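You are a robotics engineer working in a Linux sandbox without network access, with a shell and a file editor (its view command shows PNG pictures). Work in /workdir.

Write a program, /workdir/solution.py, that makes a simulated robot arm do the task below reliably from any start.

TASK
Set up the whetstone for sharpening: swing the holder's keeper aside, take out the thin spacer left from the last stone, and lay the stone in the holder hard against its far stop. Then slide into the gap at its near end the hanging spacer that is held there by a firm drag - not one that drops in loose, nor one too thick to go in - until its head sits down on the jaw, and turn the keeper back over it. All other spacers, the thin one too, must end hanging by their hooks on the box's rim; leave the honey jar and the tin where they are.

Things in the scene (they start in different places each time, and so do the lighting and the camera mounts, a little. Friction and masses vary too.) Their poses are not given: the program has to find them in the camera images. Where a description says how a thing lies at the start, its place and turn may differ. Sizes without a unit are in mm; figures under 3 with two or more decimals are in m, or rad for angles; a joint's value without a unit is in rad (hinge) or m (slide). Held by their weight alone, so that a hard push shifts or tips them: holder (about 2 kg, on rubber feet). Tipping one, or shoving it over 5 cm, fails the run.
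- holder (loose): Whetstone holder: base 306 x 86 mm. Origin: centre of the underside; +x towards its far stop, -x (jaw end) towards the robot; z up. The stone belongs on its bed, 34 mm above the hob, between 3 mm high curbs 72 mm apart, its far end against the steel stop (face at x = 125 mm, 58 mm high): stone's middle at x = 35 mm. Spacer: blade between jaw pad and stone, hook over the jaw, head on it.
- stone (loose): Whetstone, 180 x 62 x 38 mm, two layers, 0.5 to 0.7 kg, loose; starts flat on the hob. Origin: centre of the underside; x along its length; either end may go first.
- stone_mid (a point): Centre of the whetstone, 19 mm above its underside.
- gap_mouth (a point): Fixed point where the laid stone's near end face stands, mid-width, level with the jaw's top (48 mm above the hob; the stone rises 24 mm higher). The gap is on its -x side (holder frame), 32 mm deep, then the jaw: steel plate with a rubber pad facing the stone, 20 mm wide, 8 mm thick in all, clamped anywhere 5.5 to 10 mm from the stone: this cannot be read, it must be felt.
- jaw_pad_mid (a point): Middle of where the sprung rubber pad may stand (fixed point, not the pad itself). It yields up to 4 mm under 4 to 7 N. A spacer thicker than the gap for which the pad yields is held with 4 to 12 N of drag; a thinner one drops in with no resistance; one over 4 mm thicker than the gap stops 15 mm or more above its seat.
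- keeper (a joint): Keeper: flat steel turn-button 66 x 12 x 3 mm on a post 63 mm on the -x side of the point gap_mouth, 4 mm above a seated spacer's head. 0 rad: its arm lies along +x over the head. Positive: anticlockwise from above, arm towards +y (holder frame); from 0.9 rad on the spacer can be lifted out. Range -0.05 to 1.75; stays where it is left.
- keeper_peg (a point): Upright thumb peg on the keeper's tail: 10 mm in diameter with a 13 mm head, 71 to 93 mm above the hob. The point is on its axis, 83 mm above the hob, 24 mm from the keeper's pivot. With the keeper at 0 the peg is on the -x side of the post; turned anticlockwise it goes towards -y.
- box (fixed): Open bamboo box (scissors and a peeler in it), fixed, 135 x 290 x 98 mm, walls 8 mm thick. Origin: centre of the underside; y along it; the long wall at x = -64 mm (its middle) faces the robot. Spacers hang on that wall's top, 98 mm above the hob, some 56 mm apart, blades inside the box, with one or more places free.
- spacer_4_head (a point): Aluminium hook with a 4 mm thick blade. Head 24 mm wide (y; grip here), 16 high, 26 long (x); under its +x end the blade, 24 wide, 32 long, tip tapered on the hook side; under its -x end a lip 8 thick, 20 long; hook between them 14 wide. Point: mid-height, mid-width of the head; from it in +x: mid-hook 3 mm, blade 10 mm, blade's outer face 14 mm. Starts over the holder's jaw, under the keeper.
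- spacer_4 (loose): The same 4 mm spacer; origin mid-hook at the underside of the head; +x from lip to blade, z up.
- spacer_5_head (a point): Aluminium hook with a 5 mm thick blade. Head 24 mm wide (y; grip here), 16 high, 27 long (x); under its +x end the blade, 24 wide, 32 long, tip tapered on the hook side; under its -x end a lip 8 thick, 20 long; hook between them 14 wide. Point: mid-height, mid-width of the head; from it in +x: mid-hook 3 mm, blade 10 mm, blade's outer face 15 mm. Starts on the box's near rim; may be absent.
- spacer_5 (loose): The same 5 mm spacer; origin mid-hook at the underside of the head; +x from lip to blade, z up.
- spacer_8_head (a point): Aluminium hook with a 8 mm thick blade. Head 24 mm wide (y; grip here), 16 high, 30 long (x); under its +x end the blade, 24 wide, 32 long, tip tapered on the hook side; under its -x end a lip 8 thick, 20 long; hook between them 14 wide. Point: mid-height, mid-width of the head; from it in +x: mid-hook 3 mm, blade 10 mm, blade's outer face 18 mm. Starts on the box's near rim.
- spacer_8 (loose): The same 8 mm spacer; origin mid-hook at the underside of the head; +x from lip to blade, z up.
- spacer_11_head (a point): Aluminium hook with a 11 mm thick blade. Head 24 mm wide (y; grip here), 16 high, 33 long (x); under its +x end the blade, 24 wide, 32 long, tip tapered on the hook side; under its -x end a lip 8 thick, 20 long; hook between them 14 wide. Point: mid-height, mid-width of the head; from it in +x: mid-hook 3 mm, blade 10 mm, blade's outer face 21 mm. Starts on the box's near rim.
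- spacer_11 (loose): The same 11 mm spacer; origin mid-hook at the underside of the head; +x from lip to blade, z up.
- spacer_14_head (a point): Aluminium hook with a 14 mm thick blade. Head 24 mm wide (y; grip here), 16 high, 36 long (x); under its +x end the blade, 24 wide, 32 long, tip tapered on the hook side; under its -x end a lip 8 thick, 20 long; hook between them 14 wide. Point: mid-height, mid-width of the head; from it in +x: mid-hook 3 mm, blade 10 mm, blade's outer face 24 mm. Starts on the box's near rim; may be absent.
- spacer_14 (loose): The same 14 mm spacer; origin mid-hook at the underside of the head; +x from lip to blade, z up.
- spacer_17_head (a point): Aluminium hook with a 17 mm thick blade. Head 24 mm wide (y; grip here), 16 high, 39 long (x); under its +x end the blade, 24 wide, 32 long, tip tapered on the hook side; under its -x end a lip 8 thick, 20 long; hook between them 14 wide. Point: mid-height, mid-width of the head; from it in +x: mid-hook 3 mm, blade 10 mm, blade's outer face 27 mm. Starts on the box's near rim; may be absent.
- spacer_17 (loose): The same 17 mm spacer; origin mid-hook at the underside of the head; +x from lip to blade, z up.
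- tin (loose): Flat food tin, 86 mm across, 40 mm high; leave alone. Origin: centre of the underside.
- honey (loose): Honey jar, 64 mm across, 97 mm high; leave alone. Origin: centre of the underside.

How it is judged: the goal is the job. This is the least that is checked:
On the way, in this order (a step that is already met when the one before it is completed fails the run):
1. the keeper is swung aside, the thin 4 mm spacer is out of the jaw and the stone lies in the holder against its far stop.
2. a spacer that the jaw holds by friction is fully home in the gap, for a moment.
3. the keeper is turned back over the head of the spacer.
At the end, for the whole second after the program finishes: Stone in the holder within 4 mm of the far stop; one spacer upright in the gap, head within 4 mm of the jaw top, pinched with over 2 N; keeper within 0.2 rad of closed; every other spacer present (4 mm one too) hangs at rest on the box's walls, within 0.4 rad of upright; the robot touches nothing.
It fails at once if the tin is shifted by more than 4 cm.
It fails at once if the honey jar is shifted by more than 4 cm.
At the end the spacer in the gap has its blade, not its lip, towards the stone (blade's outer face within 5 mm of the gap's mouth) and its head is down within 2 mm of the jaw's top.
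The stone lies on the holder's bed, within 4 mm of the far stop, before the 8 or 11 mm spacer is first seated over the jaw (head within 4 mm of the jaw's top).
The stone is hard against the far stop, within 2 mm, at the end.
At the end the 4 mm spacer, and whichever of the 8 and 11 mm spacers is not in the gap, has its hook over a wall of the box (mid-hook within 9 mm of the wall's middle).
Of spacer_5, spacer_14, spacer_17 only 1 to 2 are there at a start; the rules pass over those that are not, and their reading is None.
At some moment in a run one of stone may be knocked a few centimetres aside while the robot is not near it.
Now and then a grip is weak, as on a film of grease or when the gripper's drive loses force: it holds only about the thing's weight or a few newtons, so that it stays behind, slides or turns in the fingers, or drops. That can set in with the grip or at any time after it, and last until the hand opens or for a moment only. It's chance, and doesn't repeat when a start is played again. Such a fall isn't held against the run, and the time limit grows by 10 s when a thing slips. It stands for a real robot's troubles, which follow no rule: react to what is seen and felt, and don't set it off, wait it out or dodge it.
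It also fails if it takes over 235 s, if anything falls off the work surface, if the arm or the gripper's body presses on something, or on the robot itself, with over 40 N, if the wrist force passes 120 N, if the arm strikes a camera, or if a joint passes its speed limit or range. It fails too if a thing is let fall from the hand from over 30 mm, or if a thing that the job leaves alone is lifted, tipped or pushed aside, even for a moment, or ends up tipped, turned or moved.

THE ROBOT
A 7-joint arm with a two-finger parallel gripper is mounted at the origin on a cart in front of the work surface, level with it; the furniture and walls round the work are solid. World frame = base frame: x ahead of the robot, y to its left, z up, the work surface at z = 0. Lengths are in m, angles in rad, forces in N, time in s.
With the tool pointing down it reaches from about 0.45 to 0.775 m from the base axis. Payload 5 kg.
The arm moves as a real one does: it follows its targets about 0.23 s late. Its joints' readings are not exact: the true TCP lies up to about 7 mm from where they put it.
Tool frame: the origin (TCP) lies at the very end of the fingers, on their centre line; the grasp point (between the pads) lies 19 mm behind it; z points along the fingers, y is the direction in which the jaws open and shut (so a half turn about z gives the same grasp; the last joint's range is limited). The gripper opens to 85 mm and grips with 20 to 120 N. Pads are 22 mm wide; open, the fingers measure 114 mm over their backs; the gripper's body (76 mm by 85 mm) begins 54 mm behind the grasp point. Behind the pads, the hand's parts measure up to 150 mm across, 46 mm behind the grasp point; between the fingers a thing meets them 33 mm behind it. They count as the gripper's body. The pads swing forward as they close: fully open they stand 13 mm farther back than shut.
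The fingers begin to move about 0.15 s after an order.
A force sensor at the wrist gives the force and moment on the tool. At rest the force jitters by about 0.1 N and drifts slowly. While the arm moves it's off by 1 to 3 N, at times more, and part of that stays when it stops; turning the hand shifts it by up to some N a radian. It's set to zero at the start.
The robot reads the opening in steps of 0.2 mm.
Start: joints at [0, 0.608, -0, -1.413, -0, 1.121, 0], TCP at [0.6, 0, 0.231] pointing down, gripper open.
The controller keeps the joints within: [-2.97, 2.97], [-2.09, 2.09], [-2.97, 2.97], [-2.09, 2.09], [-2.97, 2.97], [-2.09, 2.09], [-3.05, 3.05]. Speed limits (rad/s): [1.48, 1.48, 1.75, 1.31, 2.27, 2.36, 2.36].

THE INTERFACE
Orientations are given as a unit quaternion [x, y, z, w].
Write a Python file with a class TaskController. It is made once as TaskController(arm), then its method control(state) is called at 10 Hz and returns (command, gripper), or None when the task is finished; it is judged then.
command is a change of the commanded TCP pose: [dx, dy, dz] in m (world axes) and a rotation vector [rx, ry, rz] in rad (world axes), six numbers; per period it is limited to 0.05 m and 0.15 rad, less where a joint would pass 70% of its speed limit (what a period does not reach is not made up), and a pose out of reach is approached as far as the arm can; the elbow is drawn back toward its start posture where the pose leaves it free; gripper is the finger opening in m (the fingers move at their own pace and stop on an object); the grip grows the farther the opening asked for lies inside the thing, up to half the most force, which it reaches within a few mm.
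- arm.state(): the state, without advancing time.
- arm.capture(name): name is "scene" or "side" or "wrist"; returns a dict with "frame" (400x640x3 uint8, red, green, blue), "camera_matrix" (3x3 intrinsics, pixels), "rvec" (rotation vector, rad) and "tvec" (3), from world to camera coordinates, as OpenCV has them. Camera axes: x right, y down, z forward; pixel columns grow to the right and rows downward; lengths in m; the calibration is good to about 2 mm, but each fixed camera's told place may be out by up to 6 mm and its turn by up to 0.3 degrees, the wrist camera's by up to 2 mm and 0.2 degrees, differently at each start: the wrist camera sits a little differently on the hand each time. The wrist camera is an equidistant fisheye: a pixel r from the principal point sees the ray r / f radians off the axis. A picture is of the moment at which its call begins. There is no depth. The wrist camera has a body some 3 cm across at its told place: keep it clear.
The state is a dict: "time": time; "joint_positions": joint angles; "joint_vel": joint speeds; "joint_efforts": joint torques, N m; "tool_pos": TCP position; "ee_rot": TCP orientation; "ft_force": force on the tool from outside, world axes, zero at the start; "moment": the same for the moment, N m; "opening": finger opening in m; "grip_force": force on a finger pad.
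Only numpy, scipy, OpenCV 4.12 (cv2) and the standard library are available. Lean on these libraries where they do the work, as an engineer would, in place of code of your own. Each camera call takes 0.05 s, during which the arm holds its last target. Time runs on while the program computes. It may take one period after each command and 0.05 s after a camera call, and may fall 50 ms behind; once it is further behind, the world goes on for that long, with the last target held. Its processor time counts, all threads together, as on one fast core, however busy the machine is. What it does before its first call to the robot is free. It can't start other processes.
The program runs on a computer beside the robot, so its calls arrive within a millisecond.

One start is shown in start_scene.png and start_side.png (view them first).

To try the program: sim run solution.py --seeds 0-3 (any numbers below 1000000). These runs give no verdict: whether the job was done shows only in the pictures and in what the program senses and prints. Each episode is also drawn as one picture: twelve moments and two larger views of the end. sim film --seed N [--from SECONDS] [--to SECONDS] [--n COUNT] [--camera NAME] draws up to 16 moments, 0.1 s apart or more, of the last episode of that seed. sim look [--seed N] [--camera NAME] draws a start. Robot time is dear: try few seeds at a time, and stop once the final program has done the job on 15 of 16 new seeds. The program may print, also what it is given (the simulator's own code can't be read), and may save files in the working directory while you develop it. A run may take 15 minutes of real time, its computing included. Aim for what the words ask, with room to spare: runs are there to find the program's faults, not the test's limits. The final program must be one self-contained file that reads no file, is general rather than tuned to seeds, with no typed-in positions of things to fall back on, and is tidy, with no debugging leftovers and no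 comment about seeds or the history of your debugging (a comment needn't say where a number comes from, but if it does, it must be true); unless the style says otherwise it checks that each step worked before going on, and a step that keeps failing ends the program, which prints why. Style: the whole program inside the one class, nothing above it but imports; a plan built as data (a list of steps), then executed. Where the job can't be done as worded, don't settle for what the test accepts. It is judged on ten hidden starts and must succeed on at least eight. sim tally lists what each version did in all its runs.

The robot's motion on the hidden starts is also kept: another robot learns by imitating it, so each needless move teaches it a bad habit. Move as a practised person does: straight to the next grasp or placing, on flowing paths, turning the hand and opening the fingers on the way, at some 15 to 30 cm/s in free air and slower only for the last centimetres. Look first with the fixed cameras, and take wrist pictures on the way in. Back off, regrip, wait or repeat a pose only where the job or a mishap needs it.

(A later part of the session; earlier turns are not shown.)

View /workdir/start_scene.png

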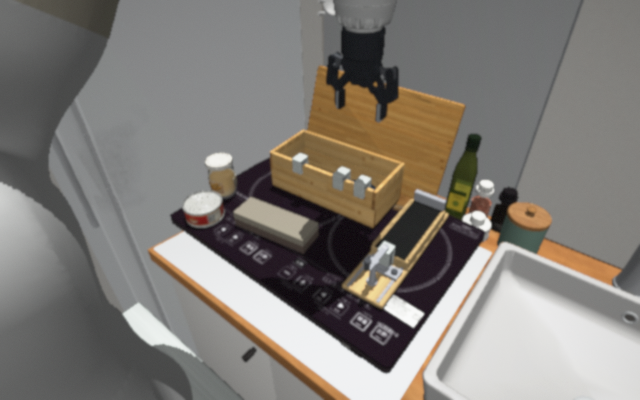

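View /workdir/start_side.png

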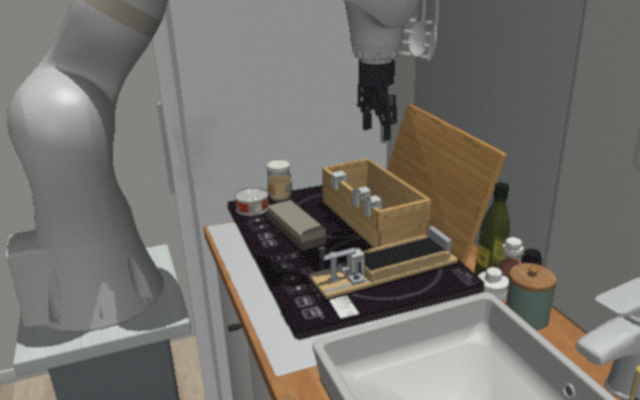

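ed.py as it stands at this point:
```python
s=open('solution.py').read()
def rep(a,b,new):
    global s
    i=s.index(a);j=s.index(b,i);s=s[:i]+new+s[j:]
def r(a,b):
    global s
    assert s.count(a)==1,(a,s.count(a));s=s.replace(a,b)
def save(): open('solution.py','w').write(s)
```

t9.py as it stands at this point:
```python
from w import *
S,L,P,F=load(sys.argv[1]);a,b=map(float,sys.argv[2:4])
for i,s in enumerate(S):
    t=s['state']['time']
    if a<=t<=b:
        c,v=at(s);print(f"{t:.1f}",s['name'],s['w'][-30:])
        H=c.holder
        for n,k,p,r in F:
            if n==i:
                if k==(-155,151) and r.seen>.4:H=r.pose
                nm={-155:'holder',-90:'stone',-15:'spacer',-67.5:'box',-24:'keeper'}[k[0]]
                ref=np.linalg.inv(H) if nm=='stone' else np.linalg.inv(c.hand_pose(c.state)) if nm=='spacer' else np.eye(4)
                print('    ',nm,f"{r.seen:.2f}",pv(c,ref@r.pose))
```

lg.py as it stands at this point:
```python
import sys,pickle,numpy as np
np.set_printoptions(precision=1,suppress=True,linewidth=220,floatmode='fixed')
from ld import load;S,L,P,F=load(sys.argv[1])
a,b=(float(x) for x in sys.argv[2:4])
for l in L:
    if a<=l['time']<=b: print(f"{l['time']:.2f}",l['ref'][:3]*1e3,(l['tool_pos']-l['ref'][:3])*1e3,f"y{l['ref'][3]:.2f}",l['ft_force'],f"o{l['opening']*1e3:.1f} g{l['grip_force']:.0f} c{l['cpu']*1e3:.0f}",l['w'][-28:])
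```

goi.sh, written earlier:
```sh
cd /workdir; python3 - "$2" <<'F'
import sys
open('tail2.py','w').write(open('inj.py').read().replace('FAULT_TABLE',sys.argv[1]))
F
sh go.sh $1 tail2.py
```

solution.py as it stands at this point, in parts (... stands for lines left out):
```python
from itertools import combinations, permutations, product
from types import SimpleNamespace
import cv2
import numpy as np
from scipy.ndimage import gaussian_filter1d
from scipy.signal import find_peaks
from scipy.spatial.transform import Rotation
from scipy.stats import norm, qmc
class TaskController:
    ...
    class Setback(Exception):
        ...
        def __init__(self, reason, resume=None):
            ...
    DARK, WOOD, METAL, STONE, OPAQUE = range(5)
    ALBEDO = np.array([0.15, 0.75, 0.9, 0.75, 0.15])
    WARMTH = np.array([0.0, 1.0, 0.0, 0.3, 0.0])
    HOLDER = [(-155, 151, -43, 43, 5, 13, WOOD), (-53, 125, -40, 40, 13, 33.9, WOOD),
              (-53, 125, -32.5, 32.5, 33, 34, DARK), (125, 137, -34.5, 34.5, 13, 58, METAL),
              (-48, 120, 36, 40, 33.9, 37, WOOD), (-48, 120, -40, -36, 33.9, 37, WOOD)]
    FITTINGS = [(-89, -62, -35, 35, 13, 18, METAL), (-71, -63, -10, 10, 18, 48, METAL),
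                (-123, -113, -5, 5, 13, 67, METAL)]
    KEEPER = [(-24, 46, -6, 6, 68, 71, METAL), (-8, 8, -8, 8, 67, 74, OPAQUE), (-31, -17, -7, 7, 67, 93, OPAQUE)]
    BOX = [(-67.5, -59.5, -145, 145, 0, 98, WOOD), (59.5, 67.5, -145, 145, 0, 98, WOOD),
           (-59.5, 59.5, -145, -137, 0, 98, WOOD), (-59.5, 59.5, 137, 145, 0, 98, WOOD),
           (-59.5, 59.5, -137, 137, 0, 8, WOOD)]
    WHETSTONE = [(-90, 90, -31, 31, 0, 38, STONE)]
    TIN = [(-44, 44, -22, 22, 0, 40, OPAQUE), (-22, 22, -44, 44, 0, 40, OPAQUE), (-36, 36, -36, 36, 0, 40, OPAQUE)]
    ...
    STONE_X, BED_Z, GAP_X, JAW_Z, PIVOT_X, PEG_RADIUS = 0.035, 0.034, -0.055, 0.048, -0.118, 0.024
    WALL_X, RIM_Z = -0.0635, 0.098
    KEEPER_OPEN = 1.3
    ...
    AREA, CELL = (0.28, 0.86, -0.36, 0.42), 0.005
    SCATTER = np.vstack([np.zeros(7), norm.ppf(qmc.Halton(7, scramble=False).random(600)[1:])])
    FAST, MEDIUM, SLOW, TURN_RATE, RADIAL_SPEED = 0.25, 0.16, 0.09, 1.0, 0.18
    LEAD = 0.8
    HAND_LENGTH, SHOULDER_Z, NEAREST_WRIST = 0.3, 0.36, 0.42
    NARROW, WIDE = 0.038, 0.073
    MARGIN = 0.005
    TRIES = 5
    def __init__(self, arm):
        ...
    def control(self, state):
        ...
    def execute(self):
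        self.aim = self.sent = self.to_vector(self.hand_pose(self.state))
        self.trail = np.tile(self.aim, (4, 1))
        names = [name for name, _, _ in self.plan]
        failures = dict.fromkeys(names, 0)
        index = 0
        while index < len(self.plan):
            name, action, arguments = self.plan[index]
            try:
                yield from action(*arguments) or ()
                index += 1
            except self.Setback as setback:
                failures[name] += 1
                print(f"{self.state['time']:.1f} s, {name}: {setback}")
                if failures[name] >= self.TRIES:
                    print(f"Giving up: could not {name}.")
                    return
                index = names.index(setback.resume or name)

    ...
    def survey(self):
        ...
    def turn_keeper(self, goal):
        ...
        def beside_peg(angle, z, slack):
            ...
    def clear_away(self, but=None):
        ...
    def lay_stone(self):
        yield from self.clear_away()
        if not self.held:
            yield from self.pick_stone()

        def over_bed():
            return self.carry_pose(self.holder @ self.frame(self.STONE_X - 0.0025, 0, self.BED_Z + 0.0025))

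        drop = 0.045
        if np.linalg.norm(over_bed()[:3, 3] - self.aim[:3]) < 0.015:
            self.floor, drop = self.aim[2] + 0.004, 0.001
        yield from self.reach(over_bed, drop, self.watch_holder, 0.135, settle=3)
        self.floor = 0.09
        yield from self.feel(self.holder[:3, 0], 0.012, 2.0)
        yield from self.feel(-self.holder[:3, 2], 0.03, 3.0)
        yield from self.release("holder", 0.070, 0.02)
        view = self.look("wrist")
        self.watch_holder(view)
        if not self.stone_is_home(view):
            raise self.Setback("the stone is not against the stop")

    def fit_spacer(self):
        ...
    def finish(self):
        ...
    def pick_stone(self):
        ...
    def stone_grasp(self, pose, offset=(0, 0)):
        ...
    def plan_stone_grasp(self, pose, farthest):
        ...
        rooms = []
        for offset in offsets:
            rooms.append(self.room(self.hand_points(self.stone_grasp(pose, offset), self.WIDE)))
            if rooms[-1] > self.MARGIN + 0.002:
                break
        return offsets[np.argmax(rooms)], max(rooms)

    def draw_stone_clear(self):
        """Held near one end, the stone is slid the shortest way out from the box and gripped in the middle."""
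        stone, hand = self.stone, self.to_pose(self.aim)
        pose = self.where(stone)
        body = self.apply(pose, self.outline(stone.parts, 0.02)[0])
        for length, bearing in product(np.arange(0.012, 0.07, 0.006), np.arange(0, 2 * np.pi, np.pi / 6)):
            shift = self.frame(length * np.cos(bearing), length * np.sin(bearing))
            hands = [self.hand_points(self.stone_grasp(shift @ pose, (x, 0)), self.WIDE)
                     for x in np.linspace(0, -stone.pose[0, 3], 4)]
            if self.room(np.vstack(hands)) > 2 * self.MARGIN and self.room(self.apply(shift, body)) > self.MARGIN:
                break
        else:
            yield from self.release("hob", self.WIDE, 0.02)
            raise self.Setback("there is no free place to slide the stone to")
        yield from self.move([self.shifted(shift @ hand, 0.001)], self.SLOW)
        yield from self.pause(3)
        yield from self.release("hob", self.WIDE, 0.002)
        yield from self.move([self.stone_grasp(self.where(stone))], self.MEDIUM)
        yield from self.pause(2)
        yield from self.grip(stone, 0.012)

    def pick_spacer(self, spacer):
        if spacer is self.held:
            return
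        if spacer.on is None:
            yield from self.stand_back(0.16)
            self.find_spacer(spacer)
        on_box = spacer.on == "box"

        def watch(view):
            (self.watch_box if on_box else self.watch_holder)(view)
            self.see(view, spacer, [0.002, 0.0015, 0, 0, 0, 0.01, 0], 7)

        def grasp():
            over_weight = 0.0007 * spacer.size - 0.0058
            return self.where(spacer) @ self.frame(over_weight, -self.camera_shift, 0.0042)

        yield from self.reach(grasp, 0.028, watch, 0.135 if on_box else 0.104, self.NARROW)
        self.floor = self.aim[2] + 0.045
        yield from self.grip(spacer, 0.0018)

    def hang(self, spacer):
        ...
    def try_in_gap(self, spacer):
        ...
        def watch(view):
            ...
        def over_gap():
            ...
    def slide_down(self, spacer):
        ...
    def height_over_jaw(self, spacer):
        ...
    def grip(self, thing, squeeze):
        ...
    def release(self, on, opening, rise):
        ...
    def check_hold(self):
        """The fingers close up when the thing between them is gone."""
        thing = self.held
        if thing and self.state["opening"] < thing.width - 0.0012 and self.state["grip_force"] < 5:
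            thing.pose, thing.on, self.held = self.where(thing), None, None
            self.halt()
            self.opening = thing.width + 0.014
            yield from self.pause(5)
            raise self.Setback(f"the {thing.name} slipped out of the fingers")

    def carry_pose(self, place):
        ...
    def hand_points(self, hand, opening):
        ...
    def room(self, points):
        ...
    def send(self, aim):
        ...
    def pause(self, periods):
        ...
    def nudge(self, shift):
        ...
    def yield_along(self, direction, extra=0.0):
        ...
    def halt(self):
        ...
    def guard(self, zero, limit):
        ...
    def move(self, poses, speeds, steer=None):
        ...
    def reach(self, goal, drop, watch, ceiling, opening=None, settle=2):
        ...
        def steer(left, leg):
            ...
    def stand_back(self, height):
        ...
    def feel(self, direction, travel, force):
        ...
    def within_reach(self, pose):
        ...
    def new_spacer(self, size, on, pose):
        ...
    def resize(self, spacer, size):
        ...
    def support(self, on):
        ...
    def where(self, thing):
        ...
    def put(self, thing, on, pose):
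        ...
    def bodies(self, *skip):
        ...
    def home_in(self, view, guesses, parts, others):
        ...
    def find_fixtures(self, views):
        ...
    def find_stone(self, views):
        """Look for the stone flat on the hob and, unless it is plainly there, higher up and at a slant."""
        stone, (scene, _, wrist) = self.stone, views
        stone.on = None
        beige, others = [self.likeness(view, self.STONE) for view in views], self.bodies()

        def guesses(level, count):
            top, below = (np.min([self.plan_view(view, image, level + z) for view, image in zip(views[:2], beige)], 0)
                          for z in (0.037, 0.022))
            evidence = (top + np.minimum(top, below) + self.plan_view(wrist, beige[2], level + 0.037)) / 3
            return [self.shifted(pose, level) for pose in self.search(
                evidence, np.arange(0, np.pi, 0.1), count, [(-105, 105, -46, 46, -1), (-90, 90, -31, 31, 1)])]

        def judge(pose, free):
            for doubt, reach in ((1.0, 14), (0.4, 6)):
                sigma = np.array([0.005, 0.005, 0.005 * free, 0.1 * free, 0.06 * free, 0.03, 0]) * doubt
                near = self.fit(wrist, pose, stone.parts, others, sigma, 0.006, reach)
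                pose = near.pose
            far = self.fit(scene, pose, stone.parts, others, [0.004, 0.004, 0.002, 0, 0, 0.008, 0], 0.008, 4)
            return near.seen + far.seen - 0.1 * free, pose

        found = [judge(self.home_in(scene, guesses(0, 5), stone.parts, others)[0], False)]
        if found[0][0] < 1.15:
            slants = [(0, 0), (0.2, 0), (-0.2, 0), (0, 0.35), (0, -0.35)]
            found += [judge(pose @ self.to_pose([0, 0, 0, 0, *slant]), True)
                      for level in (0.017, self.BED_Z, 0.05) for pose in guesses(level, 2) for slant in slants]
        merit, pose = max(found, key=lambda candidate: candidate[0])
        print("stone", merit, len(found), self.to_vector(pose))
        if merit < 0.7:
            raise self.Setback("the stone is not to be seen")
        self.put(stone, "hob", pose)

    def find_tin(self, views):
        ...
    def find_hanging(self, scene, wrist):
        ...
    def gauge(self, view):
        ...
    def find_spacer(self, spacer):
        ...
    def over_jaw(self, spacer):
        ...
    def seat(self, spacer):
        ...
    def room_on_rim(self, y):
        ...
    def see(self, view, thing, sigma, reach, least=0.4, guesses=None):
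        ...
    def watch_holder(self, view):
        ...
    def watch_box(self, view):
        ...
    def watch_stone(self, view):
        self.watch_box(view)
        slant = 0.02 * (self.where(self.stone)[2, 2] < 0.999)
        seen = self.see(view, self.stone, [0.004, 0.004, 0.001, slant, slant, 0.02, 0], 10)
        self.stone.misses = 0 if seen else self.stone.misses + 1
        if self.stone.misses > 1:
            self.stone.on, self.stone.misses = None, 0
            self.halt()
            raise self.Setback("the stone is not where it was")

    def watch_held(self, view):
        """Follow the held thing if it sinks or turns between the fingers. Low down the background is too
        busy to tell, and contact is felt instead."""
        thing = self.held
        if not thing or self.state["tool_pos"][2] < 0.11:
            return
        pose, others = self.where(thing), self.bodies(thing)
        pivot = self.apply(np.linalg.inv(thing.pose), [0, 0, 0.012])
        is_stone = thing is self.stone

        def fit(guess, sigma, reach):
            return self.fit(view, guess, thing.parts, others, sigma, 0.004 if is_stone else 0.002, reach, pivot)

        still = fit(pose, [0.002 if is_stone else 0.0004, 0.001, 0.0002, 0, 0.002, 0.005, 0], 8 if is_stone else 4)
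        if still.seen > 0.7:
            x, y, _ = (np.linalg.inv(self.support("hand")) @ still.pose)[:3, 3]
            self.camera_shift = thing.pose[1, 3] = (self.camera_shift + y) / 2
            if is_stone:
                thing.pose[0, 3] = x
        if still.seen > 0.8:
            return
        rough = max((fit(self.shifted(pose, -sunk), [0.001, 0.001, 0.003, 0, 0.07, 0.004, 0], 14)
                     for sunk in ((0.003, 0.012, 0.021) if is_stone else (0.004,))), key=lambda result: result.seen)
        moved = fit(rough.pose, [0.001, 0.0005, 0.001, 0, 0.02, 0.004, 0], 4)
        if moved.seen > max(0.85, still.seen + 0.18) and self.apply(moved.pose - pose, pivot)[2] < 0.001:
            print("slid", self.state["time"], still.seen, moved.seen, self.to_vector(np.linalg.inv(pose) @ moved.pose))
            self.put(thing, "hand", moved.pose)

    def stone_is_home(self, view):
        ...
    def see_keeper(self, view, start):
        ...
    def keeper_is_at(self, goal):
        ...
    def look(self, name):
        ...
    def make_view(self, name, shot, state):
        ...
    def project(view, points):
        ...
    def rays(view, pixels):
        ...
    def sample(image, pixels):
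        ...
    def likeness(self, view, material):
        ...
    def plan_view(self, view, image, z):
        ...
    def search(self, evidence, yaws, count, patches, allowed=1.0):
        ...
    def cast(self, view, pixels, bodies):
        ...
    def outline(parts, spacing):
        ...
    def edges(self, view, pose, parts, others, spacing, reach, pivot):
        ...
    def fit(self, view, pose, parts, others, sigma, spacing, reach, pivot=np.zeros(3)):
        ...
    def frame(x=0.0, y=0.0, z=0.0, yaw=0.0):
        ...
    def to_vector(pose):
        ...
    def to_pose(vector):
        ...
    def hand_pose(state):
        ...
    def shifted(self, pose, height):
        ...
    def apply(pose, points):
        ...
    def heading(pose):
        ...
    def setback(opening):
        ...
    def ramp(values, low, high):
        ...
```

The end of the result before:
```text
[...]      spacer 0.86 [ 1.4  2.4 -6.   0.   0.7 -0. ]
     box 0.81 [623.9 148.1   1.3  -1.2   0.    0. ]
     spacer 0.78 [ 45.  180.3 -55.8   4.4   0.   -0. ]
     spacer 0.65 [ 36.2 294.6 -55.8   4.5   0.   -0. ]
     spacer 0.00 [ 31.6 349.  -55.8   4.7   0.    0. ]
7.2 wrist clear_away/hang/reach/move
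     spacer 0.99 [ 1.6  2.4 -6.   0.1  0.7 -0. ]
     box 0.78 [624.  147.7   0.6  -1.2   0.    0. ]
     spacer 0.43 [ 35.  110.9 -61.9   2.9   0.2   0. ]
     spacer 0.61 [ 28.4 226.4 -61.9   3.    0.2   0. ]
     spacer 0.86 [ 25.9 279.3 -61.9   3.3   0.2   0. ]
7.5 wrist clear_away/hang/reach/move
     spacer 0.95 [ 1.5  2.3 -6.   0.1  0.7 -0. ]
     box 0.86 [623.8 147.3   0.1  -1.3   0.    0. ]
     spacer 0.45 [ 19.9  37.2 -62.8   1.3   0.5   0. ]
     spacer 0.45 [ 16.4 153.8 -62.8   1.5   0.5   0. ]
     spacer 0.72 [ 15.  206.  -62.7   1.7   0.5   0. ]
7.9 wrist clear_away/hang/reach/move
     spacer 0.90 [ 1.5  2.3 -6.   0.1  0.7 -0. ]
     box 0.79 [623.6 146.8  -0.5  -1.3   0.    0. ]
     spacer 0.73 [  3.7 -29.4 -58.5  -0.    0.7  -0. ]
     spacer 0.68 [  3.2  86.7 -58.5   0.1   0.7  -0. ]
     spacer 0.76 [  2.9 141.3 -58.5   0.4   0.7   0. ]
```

```bash
cd /workdir && python3 - <<'E'
from ed import *
rep('    def draw_stone_clear','    def pick_spacer(','''    def draw_stone_clear(self):
        """Held near one end, the stone is slid the shortest way into the open and gripped in the middle."""
        stone = self.stone
        flat = self.frame(*self.where(stone)[:2, 3], 0, self.heading(self.where(stone)))
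        body = self.outline(stone.parts, 0.02)[0]
        for length, bearing in product(np.arange(0.012, 0.08, 0.006), np.arange(0, 2 * np.pi, np.pi / 6)):
            place = self.frame(length * np.cos(bearing), length * np.sin(bearing)) @ flat
            hands = [self.hand_points(self.stone_grasp(place, (x, 0)), self.WIDE)
                     for x in np.linspace(0, -stone.pose[0, 3], 4)]
            if self.room(np.vstack(hands)) > 2 * self.MARGIN and self.room(self.apply(place, body)) > self.MARGIN:
                break
        else:
            yield from self.release("hob", self.WIDE, 0.02)
            raise self.Setback("there is no free place to slide the stone to")
        yield from self.move([self.carry_pose(self.shifted(place, 0.0015))], self.SLOW)
        yield from self.pause(3)
        yield from self.release("hob", self.WIDE, 0.002)
        yield from self.move([self.stone_grasp(place)], self.MEDIUM)
        yield from self.pause(2)
        yield from self.grip(stone, 0.012)

''')
r('''        yield from self.reach(over_bed, drop, self.watch_holder, 0.135, settle=3)
''','''        try:
            yield from self.reach(over_bed, drop, self.watch_holder, 0.135, settle=3)
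        except self.Setback:
            if self.held and self.where(self.stone)[2, 3] < self.BED_Z + 0.028:
                yield from self.pause(3)
                yield from self.release(None, self.WIDE, 0.02)
            raise
''')
r('''            self.halt()
            self.opening = thing.width + 0.014
            yield from self.pause(5)
''','''            self.halt()
            self.yield_along(np.eye(3)[2], 0.015)
            self.opening = thing.width + 0.011
            yield from self.pause(4)
''')
r('''                    print(f"Giving up: could not {name}.")
''','''                    print(f"Giving up: could not {name}.")
                    self.held = None
                    yield from self.pause(3)
''')
r('''[0.002 if is_stone else 0.0004, 0.001, 0.0002, 0, 0.002, 0.005, 0], 8 if is_stone else 4)''','''[0.002 if is_stone else 0.0004, 0.0015, 0.0002, 0, 0.002, 0.005, 0], 8)''')
r('''        if found[0][0] < 1.15:''','''        if found[0][0] < 1.05:''')
save()
E
sed -i "s/        if s.held and st\['grip_force'\]<12 and 'grip' not in s.w: builtins.print(\(.*\))$/        wk=bool(s.held) and st['grip_force']<(45 if s.held is s.stone else 25) and 'grip' not in s.w\n        if wk and not getattr(s,'wk',0): builtins.print(\1)\n        s.wk=wk/" devtail.py inj.py; grep -n "wk" devtail.py
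sh goi.sh 13,14,15,16 "{'31693':[('stone',1,15,1,.068)],'31053':[('stone',1,19,1,.068)],'31126':[('stone',1,21,1,.068)],'31463':[('4 mm',1,1,4,.026),('8 mm',1,28,60,.02385)]}"
```

```text
32:        wk=bool(s.held) and st['grip_force']<(45 if s.held is s.stone else 25) and 'grip' not in s.w
33:        if wk and not getattr(s,'wk',0): builtins.print('  weak',round(st['time'],1),s.held.name,round(st['grip_force'],1),st['opening'])
34:        s.wk=wk
seed 13: ran (48.9 s, 0.9 s of it while the program computed)
  peaks (forces smoothed over 0.04 s; joint_speed as a share of its limit): {'wrist_N': 37.47, 'joint_speed': 0.46}
  printed:
    log 31693
    fix 0.7597 0.7931 0.8358
    stone 1.3577 1 [ 0.4237  0.0611 -0.      1.6604  0.     -0.    ]
    keeper 1.3113 0.7217
    INJECT 13.6667 stone
    slid 13.8667 0.62 0.8773 [-0.0003  0.0002 -0.0059 -0.003   0.006  -0.    ]
      weak 13.9 stone 0.0 0.066682
    14.4 s, lay the stone: the stone slipped out of the fingers
    stone 1.0307 31 [ 0.5014 -0.0354  0.0201  2.4471  0.1467  0.0136]
    slid 21.4 0.62 0.9135 [ 0.0002 -0.0001 -0.003  -0.0012  0.0183 -0.    ]
    gap 8 0.3981 0.0001 [-1.5796  0.562   9.1823]
    gap 11 5.2709 -0.0002 [-2.3532  0.7455 16.8762]
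    keeper -0.0045 0.8875
seed 14: ran (17.25 s, 0.2 s of it while the program computed)
  peaks (forces smoothed over 0.04 s; joint_speed as a share of its limit): {'wrist_N': 32.92, 'joint_speed': 0.4}
  printed:
    log 31053
    fix 0.7378 0.8457 0.8798
    stone 1.4456 1 [ 0.4254  0.0485  0.      2.9064 -0.     -0.    ]
    keeper 1.2465 0.6198
    INJECT 13.4 stone
      weak 13.7 stone 0.0 0.066836
    14.3 s, lay the stone: the stone slipped out of the fingers
    stone 1.4016 1 [ 0.5983 -0.1317  0.      0.0905  0.      0.    ]
    15.3 s, lay the stone: there is no room for the hand at the stone
    15.3 s, lay the stone: there is no room for the hand at the stone
    15.4 s, lay the stone: there is no room for the hand at the stone
    15.4 s, lay the stone: there is no room for the hand at the stone
    Giving up: could not lay the stone.
seed 15: ran (18.16 s, 0.21 s of it while the program computed)
  peaks (forces smoothed over 0.04 s; joint_speed as a share of its limit): {'wrist_N': 28.0, 'joint_speed': 0.39}
  printed:
    log 31126
    fix 0.8355 0.7805 0.7388
    stone 1.3529 1 [ 0.456   0.0856  0.      1.1302 -0.      0.    ]
    keeper 1.2031 0.698
    INJECT 14.4583 stone
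      weak 14.7 stone 0.0 0.067914
    15.3 s, lay the stone: the stone slipped out of the fingers
    stone 1.1427 1 [ 0.6179 -0.1835  0.     -0.0533  0.      0.    ]
    16.2 s, lay the stone: there is no room for the hand at the stone
    16.3 s, lay the stone: there is no room for the hand at the stone
    16.3 s, lay the stone: there is no room for the hand at the stone
    16.4 s, lay the stone: there is no room for the hand at the stone
    Giving up: could not lay the stone.
seed 16: ran (61.79 s, 1.44 s of it while the program computed)
  peaks (forces smoothed over 0.04 s; joint_speed as a share of its limit): {'wrist_N': 30.28, 'joint_speed': 0.47}
  printed:
    log 31463
    fix 0.8176 0.7224 0.8529
    stone 1.1727 1 [ 0.4399  0.0511  0.      2.0396 -0.      0.    ]
    keeper 1.2181 0.7447
    INJECT 5.825 4 mm
      weak 6.0 4 mm spacer 0.0 0.025872
    6.9 s, hang up the spacer from the jaw: the 4 mm spacer slipped out of the fingers
    INJECT 26.1417 8 mm
      weak 26.3 8 mm spacer 5.1 0.02387
    gap 8 8.1226 -0.0044 [0.8126 0.157  6.0842]
    30.3 s, fit a spacer: the 8 mm spacer slipped in the fingers or is not home
    gap 8 5.4341 -0.003 [-4.1707  0.8807 25.098 ]
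    keeper 0.0373 0.943
    39.2 s, check the result: the stone has left its place
    keeper 1.2531 0.7292
    50.2 s, lay the stone: the hand ran into something
    stone 1.1265 1 [ 0.5867 -0.1277 -0.      3.0988  0.     -0.    ]
    51.4 s, lay the stone: there is no room for the hand at the stone
    stone 1.2241 31 [ 0.56   -0.1408  0.034   3.0966 -0.0276  0.1923]
    53.6 s, lay the stone: the stone is not where it was
    stone 1.7519 31 [ 0.5615 -0.1355  0.0331  3.0989  0.0032  0.0113]
    58.8 s, lay the stone: the hand ran into something
    stone 1.1493 1 [ 0.5867 -0.1274 -0.      3.0971  0.     -0.    ]
    60.0 s, lay the stone: there is no room for the hand at the stone
    Giving up: could not lay the stone.
seed 13 drawn, picture: /workdir/pics/film_83_13.png
seed 14 drawn, picture: /workdir/pics/film_83_14.png
seed 15 drawn, picture: /workdir/pics/film_83_15.png
seed 16 drawn, picture: /workdir/pics/film_83_16.png
4 run
```

```bash
cd /workdir && python3 t9.py 31463 29.5 39.5 | grep -v "^     spacer 0.[0-4]" | tail -90;  python3 lg.py 31463 28 36 | cut -c1-140
```

View /workdir/pics/film_83_16.png

```text
30.3 wrist er/try_in_gap/stand_back/pause
     spacer 0.88 [ -2.6   0.9 -53.6   0.    0.1   0. ]
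     spacer 0.64 [ -2.8   0.9 -49.1   0.    0.    0. ]
     spacer 0.64 [ -2.4   1.  -47.8   0.1   0.2   0. ]
     spacer 0.57 [ -2.1   1.  -46.3   0.2   0.4   0. ]
30.5 wrist _spacer/pick_spacer/reach/move
     holder 0.95 [ 527.2 -133.3    1.    -2.4    0.    -0. ]
     spacer 0.83 [ -1.9   0.8 -59.1   0.1   0.1   0. ]
30.8 wrist _spacer/pick_spacer/reach/move
     holder 0.86 [ 528.7 -133.2    0.7   -2.3    0.    -0. ]
     spacer 0.76 [ -0.5   1.  -34.1   0.    0.    0. ]
31.9 wrist t_spacer/try_in_gap/reach/move
     holder 0.75 [ 528.6 -133.2    0.8   -2.4    0.    -0. ]
     stone 0.93 [35.3  0.2 32.8 -0.2  0.2  0.1]
     stone 0.91 [35.6  0.3 33.6 -0.1  0.   0. ]
     stone 0.88 [25.1  0.3 33.6 -0.  -0.1  0.1]
32.2 wrist t_spacer/try_in_gap/reach/move
     holder 1.00 [ 528.6 -133.2    0.7   -2.3    0.    -0. ]
     stone 0.78 [35.3  0.  32.9 -0.2  0.2  0.1]
     stone 0.71 [35.7 -0.2 33.9 -0.2  0.  -0. ]
     stone 0.71 [27.   0.  34.2 -0.4  0.1 -0. ]
35.9 wrist spacer/try_in_gap/release/move
     spacer 0.86 [ 1.7  0.9 -5.4 -0.1  0.  -0. ]
36.1 wrist turn_keeper/reach/move
     holder 0.97 [ 528.6 -133.1    0.5   -2.4    0.    -0. ]
36.5 wrist turn_keeper/reach/move
     holder 1.00 [ 528.5 -133.4    0.1   -2.5   -0.    -0. ]
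36.8 wrist turn_keeper/reach/move
     holder 0.90 [ 528.4 -133.5   -0.2   -2.4   -0.    -0. ]
37.2 wrist turn_keeper/reach/move
     holder 0.93 [ 528.6 -133.5   -0.4   -2.3   -0.    -0. ]
38.8 wrist turn_keeper/move
     keeper 0.94 [ 410.7 -128.8   -0.4   -0.1   -0.    -0. ]
     keeper 0.48 [ 410.7 -128.9   -0.4    0.2   -0.    -0. ]
     keeper 0.17 [ 410.6 -128.7   -0.4   23.7    0.    -0. ]
     keeper 0.15 [ 411.  -129.3   -0.4   28.4    0.    -0. ]
     keeper 0.06 [ 410.8 -128.7   -0.4   44.3    0.    -0. ]
     keeper 0.14 [ 410.7 -129.3   -0.4   52.3    0.    -0. ]
     keeper 0.06 [ 410.7 -128.8   -0.4   69.2    0.    -0. ]
39.2 wrist finish/move
     holder 0.98 [ 528.5 -133.7   -0.8   -2.5   -0.    -0. ]
     stone 0.63 [35.1  0.4 33.4 -0.   0.6  0. ]
     stone 0.64 [35.2  0.5 34.1  0.1  0.3 -0. ]
     stone 0.66 [27.8  0.4 34.1 -0.   0.1 -0. ]
39.3 wrist turn_keeper/reach/move
     holder 0.98 [ 528.4 -133.8   -1.    -2.5   -0.    -0. ]
28.04 [ 459.1 -131.7   53.4] [ 0.1 -0.1  2.0] y-0.04 [0.7 0.0 5.6] o23.9 g6 c1 /try_in_gap/slide_down/nudge
28.14 [ 459.1 -131.7   52.9] [ 0.1 -0.1  1.9] y-0.04 [ 0.7 -0.2  5.6] o23.9 g6 c0 /try_in_gap/slide_down/nudge
28.24 [ 459.1 -131.7   52.4] [ 0.1 -0.1  1.9] y-0.04 [ 0.5 -0.1  5.8] o23.9 g6 c2 /try_in_gap/slide_down/nudge
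28.34 [ 459.1 -131.7   51.9] [ 0.1 -0.1  1.8] y-0.04 [ 0.3 -0.1  6.1] o23.9 g6 c0 /try_in_gap/slide_down/nudge
28.44 [ 459.2 -131.7   51.4] [ 0.1 -0.0  1.8] y-0.04 [-0.0  0.0  6.1] o23.9 g6 c0 /try_in_gap/slide_down/nudge
28.54 [ 459.2 -131.7   50.9] [ 0.1 -0.1  1.8] y-0.04 [0.1 0.0 6.2] o23.9 g6 c0 /try_in_gap/slide_down/nudge
28.64 [ 459.2 -131.7   50.4] [ 0.1 -0.1  1.8] y-0.04 [-0.2 -0.1  6.1] o23.9 g6 c0 /try_in_gap/slide_down/nudge
28.74 [ 459.2 -131.7   49.9] [ 0.1 -0.0  1.8] y-0.04 [ 0.3 -0.0  6.2] o23.9 g6 c0 /try_in_gap/slide_down/nudge
28.84 [ 459.2 -131.7   49.4] [ 0.1 -0.1  1.8] y-0.04 [0.2 0.2 5.9] o23.9 g6 c0 /try_in_gap/slide_down/nudge
28.94 [ 459.2 -131.7   48.9] [ 0.1 -0.1  1.8] y-0.04 [ 0.3 -0.1  5.9] o23.9 g6 c0 /try_in_gap/slide_down/nudge
29.04 [ 459.2 -131.7   48.4] [ 0.1 -0.1  1.8] y-0.04 [ 0.2 -0.1  5.8] o23.9 g6 c2 /try_in_gap/slide_down/nudge
29.14 [ 459.3 -131.7   47.9] [ 0.1 -0.1  1.8] y-0.04 [0.3 0.1 6.0] o23.9 g6 c0 /try_in_gap/slide_down/nudge
29.24 [ 459.3 -131.7   47.4] [ 0.1 -0.1  1.8] y-0.04 [0.5 0.1 5.8] o23.9 g6 c2 /try_in_gap/slide_down/nudge
29.34 [ 459.3 -131.7   46.9] [ 0.1 -0.1  1.8] y-0.04 [ 0.5 -0.0  5.6] o23.9 g6 c0 /try_in_gap/slide_down/nudge
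29.44 [ 459.3 -131.7   48.5] [ 0.2 -0.1 -0.3] y-0.04 [0.5 0.0 5.6] o23.9 g6 c2 cer/try_in_gap/release/pause
29.54 [ 459.3 -131.7   48.5] [ 0.2 -0.1 -0.6] y-0.04 [ 0.6 -0.1  5.4] o23.9 g6 c0 cer/try_in_gap/release/pause
29.64 [ 459.3 -131.7   58.5] [  0.0  -0.0 -10.5] y-0.04 [-0.3  0.0  0.2] o29.7 g0 c0 acer/try_in_gap/release/move
29.74 [ 459.3 -131.7   68.5] [ -0.0   0.0 -19.8] y-0.04 [-0.2 -0.1 -0.2] o38.0 g0 c0 acer/try_in_gap/release/move
29.84 [ 459.3 -131.7   82.3] [ -0.1  -0.0 -30.7] y-0.04 [-0.3  0.2 -0.5] o38.0 g0 c0 r/try_in_gap/stand_back/move
29.94 [ 459.3 -131.7   96.2] [ -0.0   0.0 -38.5] y-0.04 [ 0.1  0.0 -0.3] o38.0 g0 c1 r/try_in_gap/stand_back/move
30.04 [ 459.3 -131.7  110.0] [  0.1  -0.0 -42.9] y-0.04 [ 0.6  0.3 -0.3] o38.0 g0 c0 r/try_in_gap/stand_back/move
30.14 [ 459.3 -131.7  110.0] [  0.3  -0.1 -31.3] y-0.04 [-0.3 -0.1 -0.6] o38.0 g0 c0 /try_in_gap/stand_back/pause
30.24 [ 459.3 -131.7  110.0] [  0.4  -0.1 -19.2] y-0.04 [-0.3 -0.4  0.4] o38.0 g0 c0 /try_in_gap/stand_back/pause
30.34 [ 457.7 -131.7   88.5] [ 2.0 -0.1 12.0] y-0.04 [-0.6  0.1  0.2] o38.0 g0 c184 pacer/pick_spacer/reach/move
30.49 [ 457.5 -131.9   76.1] [ 2.0  0.0 31.0] y-0.04 [-0.1 -0.1  1.7] o38.0 g0 c81 pacer/pick_spacer/reach/move
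30.64 [ 457.5 -131.9   68.2] [ 1.4  0.1 33.2] y-0.04 [-0.2 -0.6  1.3] o38.0 g0 c2 pacer/pick_spacer/reach/move
30.74 [ 457.5 -131.9   60.2] [ 1.0  0.0 32.5] y-0.04 [-0.5 -0.1  1.1] o38.0 g0 c0 pacer/pick_spacer/reach/move
30.84 [ 457.4 -131.7   51.9] [ 0.7 -0.2 29.9] y-0.04 [-0.4 -0.7  0.1] o38.0 g0 c59 pacer/pick_spacer/reach/move
30.99 [ 457.4 -131.7   51.9] [ 0.4 -0.2 16.9] y-0.04 [-0.5 -0.1  0.0] o38.0 g0 c0 acer/pick_spacer/reach/pause
31.09 [ 457.4 -131.7   51.9] [ 0.3 -0.1 10.1] y-0.04 [ 0.4  0.1 -0.6] o38.0 g0 c1 acer/pick_spacer/reach/pause
31.19 [ 457.4 -131.7   51.9] [ 0.1 -0.1  4.9] y-0.04 [-0.0  0.1  0.1] o38.0 g0 c0 pacer/pick_spacer/grip/pause
31.29 [ 457.4 -131.7   51.9] [ 0.0 -0.0  1.8] y-0.04 [-0.3 -0.2 -0.2] o38.0 g0 c0 pacer/pick_spacer/grip/pause
31.39 [ 457.4 -131.7   51.9] [ 0.0 -0.0  0.6] y-0.04 [-0.2  0.1  0.0] o32.0 g0 c0 pacer/pick_spacer/grip/pause
31.49 [ 457.4 -131.7   66.9] [ -0.0  -0.0 -14.8] y-0.04 [-1.6  0.3  6.3] o22.9 g37 c1 spacer/try_in_gap/reach/move
31.59 [ 457.4 -131.7   82.0] [ -0.1  -0.0 -29.2] y-0.04 [ 1.3 -0.3 -6.5] o22.9 g37 c0 spacer/try_in_gap/reach/move
31.69 [ 457.4 -131.7   97.1] [ -0.0   0.0 -40.2] y-0.04 [ 1.4  0.1 -6.9] o22.9 g37 c0 spacer/try_in_gap/reach/move
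31.79 [ 457.4 -131.7  112.1] [  0.0   0.0 -46.8] y-0.04 [ 0.4 -0.3 -6.0] o22.9 g37 c0 spacer/try_in_gap/reach/move
31.89 [ 456.4 -131.1  124.7] [  1.0  -0.6 -46.8] y-0.04 [-1.5  0.9 -1.9] o22.9 g37 c73 spacer/try_in_gap/reach/move
32.04 [ 456.4 -131.1  116.3] [  1.1  -0.7 -19.5] y-0.04 [-0.7 -0.0 -1.0] o22.9 g37 c0 spacer/try_in_gap/reach/move
32.14 [ 456.4 -131.1  107.8] [ 1.0 -0.6 -0.2] y-0.04 [0.3 0.2 0.0] o22.9 g37 c0 spacer/try_in_gap/reach/move
32.24 [ 456.4 -131.2   99.2] [ 0.8 -0.3 14.8] y-0.04 [-0.0 -0.5  0.7] o22.9 g37 c174 spacer/try_in_gap/reach/move
32.39 [ 457.1 -131.2   96.2] [-0.4 -0.0 18.1] y-0.04 [0.1 0.0 0.4] o22.9 g37 c0 /try_in_gap/slide_down/nudge
32.49 [ 457.8 -131.3   93.2] [-1.2  0.1 16.0] y-0.04 [ 0.0  0.0 -0.8] o22.9 g37 c1 /try_in_gap/slide_down/nudge
32.59 [ 458.5 -131.3   90.7] [-1.8  0.1 12.7] y-0.04 [-0.5  0.3 -1.0] o22.9 g37 c2 /try_in_gap/slide_down/nudge
32.69 [ 459.2 -131.3   89.4] [-2.1  0.1  9.0] y-0.04 [-0.1 -0.0 -0.6] o22.9 g37 c0 /try_in_gap/slide_down/nudge
32.79 [ 457.6 -131.2   86.4] [0.0 0.0 8.5] y-0.04 [-2.4 -0.1  0.4] o22.9 g37 c0 /try_in_gap/slide_down/nudge
32.89 [ 457.4 -131.2   83.4] [0.3 0.0 8.7] y-0.04 [-4.8  0.1  1.7] o22.9 g38 c0 /try_in_gap/slide_down/nudge
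32.99 [ 457.3 -131.2   80.4] [0.3 0.0 9.3] y-0.04 [-3.9  0.3  1.5] o22.9 g38 c0 /try_in_gap/slide_down/nudge
33.09 [ 457.3 -131.2   77.4] [ 0.3 -0.0  9.8] y-0.04 [-2.3  0.1  0.6] o22.9 g38 c0 /try_in_gap/slide_down/nudge
33.19 [ 457.2 -131.2   74.4] [ 0.3 -0.0 10.0] y-0.04 [-1.3  0.0  0.1] o22.9 g37 c1 /try_in_gap/slide_down/nudge
33.29 [ 457.2 -131.2   71.4] [ 0.2 -0.0 10.0] y-0.04 [-0.3  0.1 -0.8] o22.9 g37 c0 /try_in_gap/slide_down/nudge
33.39 [ 457.2 -131.2   68.4] [ 0.1 -0.0 10.1] y-0.04 [-0.3 -0.2 -0.6] o22.9 g37 c0 /try_in_gap/slide_down/nudge
33.49 [ 457.2 -131.2   65.4] [ 0.1 -0.0 10.1] y-0.04 [-0.2 -0.1 -0.6] o22.9 g37 c3 /try_in_gap/slide_down/nudge
33.59 [ 457.2 -131.2   62.4] [ 0.0 -0.0 10.1] y-0.04 [-0.1  0.1 -0.3] o22.9 g37 c0 /try_in_gap/slide_down/nudge
33.69 [ 457.2 -131.2   59.4] [ 0.1 -0.0 10.2] y-0.04 [-1.2  0.2  7.5] o22.9 g38 c2 /try_in_gap/slide_down/nudge
33.79 [ 457.1 -131.2   57.3] [ 0.2 -0.0  9.4] y-0.04 [-1.6 -0.2  8.7] o22.9 g38 c0 /try_in_gap/slide_down/nudge
33.89 [ 457.1 -131.2   56.2] [ 0.2 -0.1  7.5] y-0.04 [-1.5  0.5  8.3] o22.9 g38 c0 /try_in_gap/slide_down/nudge
33.99 [ 457.1 -131.2   55.7] [ 0.2 -0.1  5.3] y-0.04 [-0.3  0.2  5.3] o22.9 g38 c0 /try_in_gap/slide_down/nudge
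34.09 [ 457.1 -131.2   55.2] [ 0.2 -0.0  3.6] y-0.04 [ 0.2 -0.0  5.0] o22.9 g38 c2 /try_in_gap/slide_down/nudge
34.19 [ 457.1 -131.2   54.7] [ 0.2 -0.1  2.6] y-0.04 [ 0.5 -0.0  4.9] o22.9 g38 c0 /try_in_gap/slide_down/nudge
34.29 [ 457.1 -131.2   54.2] [ 0.2 -0.1  2.1] y-0.04 [0.5 0.1 5.2] o22.9 g38 c3 /try_in_gap/slide_down/nudge
34.39 [ 457.2 -131.2   53.7] [ 0.2 -0.0  1.9] y-0.04 [0.4 0.1 5.2] o22.9 g38 c0 /try_in_gap/slide_down/nudge
34.49 [ 457.2 -131.2   53.2] [ 0.2 -0.1  1.9] y-0.04 [ 0.5 -0.0  5.2] o22.9 g38 c0 /try_in_gap/slide_down/nudge
34.59 [ 457.2 -131.2   52.7] [ 0.1 -0.0  1.8] y-0.04 [0.2 0.2 5.4] o22.9 g38 c1 /try_in_gap/slide_down/nudge
34.69 [ 457.2 -131.2   52.2] [ 0.1 -0.0  1.8] y-0.04 [ 0.2 -0.1  5.4] o22.9 g38 c0 /try_in_gap/slide_down/nudge
34.79 [ 457.2 -131.2   51.7] [ 0.1 -0.0  1.8] y-0.04 [0.0 0.2 5.4] o22.9 g38 c0 /try_in_gap/slide_down/nudge
34.89 [ 457.2 -131.2   51.2] [ 0.2 -0.0  1.8] y-0.04 [-0.2  0.1  5.6] o22.9 g38 c0 /try_in_gap/slide_down/nudge
34.99 [ 457.2 -131.2   50.7] [ 0.2 -0.0  1.8] y-0.04 [ 0.0 -0.0  5.3] o22.9 g38 c2 /try_in_gap/slide_down/nudge
35.09 [ 457.2 -131.2   50.2] [ 0.2 -0.0  1.8] y-0.04 [-0.2 -0.2  5.4] o22.9 g38 c0 /try_in_gap/slide_down/nudge
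35.19 [ 457.2 -131.2   49.7] [ 0.2 -0.0  1.8] y-0.04 [0.0 0.2 5.4] o22.9 g38 c0 /try_in_gap/slide_down/nudge
35.29 [ 457.2 -131.2   49.2] [ 0.2 -0.0  1.8] y-0.04 [-0.1  0.2  5.5] o22.9 g38 c0 /try_in_gap/slide_down/nudge
35.39 [ 457.2 -131.2   48.7] [ 0.2 -0.0  1.8] y-0.04 [-0.1 -0.0  5.5] o22.9 g38 c0 /try_in_gap/slide_down/nudge
35.49 [ 457.2 -131.2   50.5] [ 0.2 -0.1 -0.3] y-0.04 [-4.3  1.0 24.6] o22.9 g40 c2 cer/try_in_gap/release/pause
35.59 [ 457.2 -131.2   50.5] [ 0.2 -0.1 -0.4] y-0.04 [-6.0  1.5 30.4] o22.9 g41 c0 cer/try_in_gap/release/pause
35.69 [ 457.2 -131.2   60.5] [  0.1  -0.0 -10.4] y-0.04 [-0.3 -0.1  0.0] o29.0 g0 c2 acer/try_in_gap/release/move
35.79 [ 457.2 -131.2   70.5] [ -0.0   0.0 -19.8] y-0.04 [-0.1  0.0 -0.2] o37.9 g0 c0 acer/try_in_gap/release/move
35.89 [ 457.2 -131.2   85.3] [ -0.0   0.0 -31.7] y-0.04 [-0.2  0.1 -0.1] o38.0 g0 c48 turn_keeper/reach/move
```

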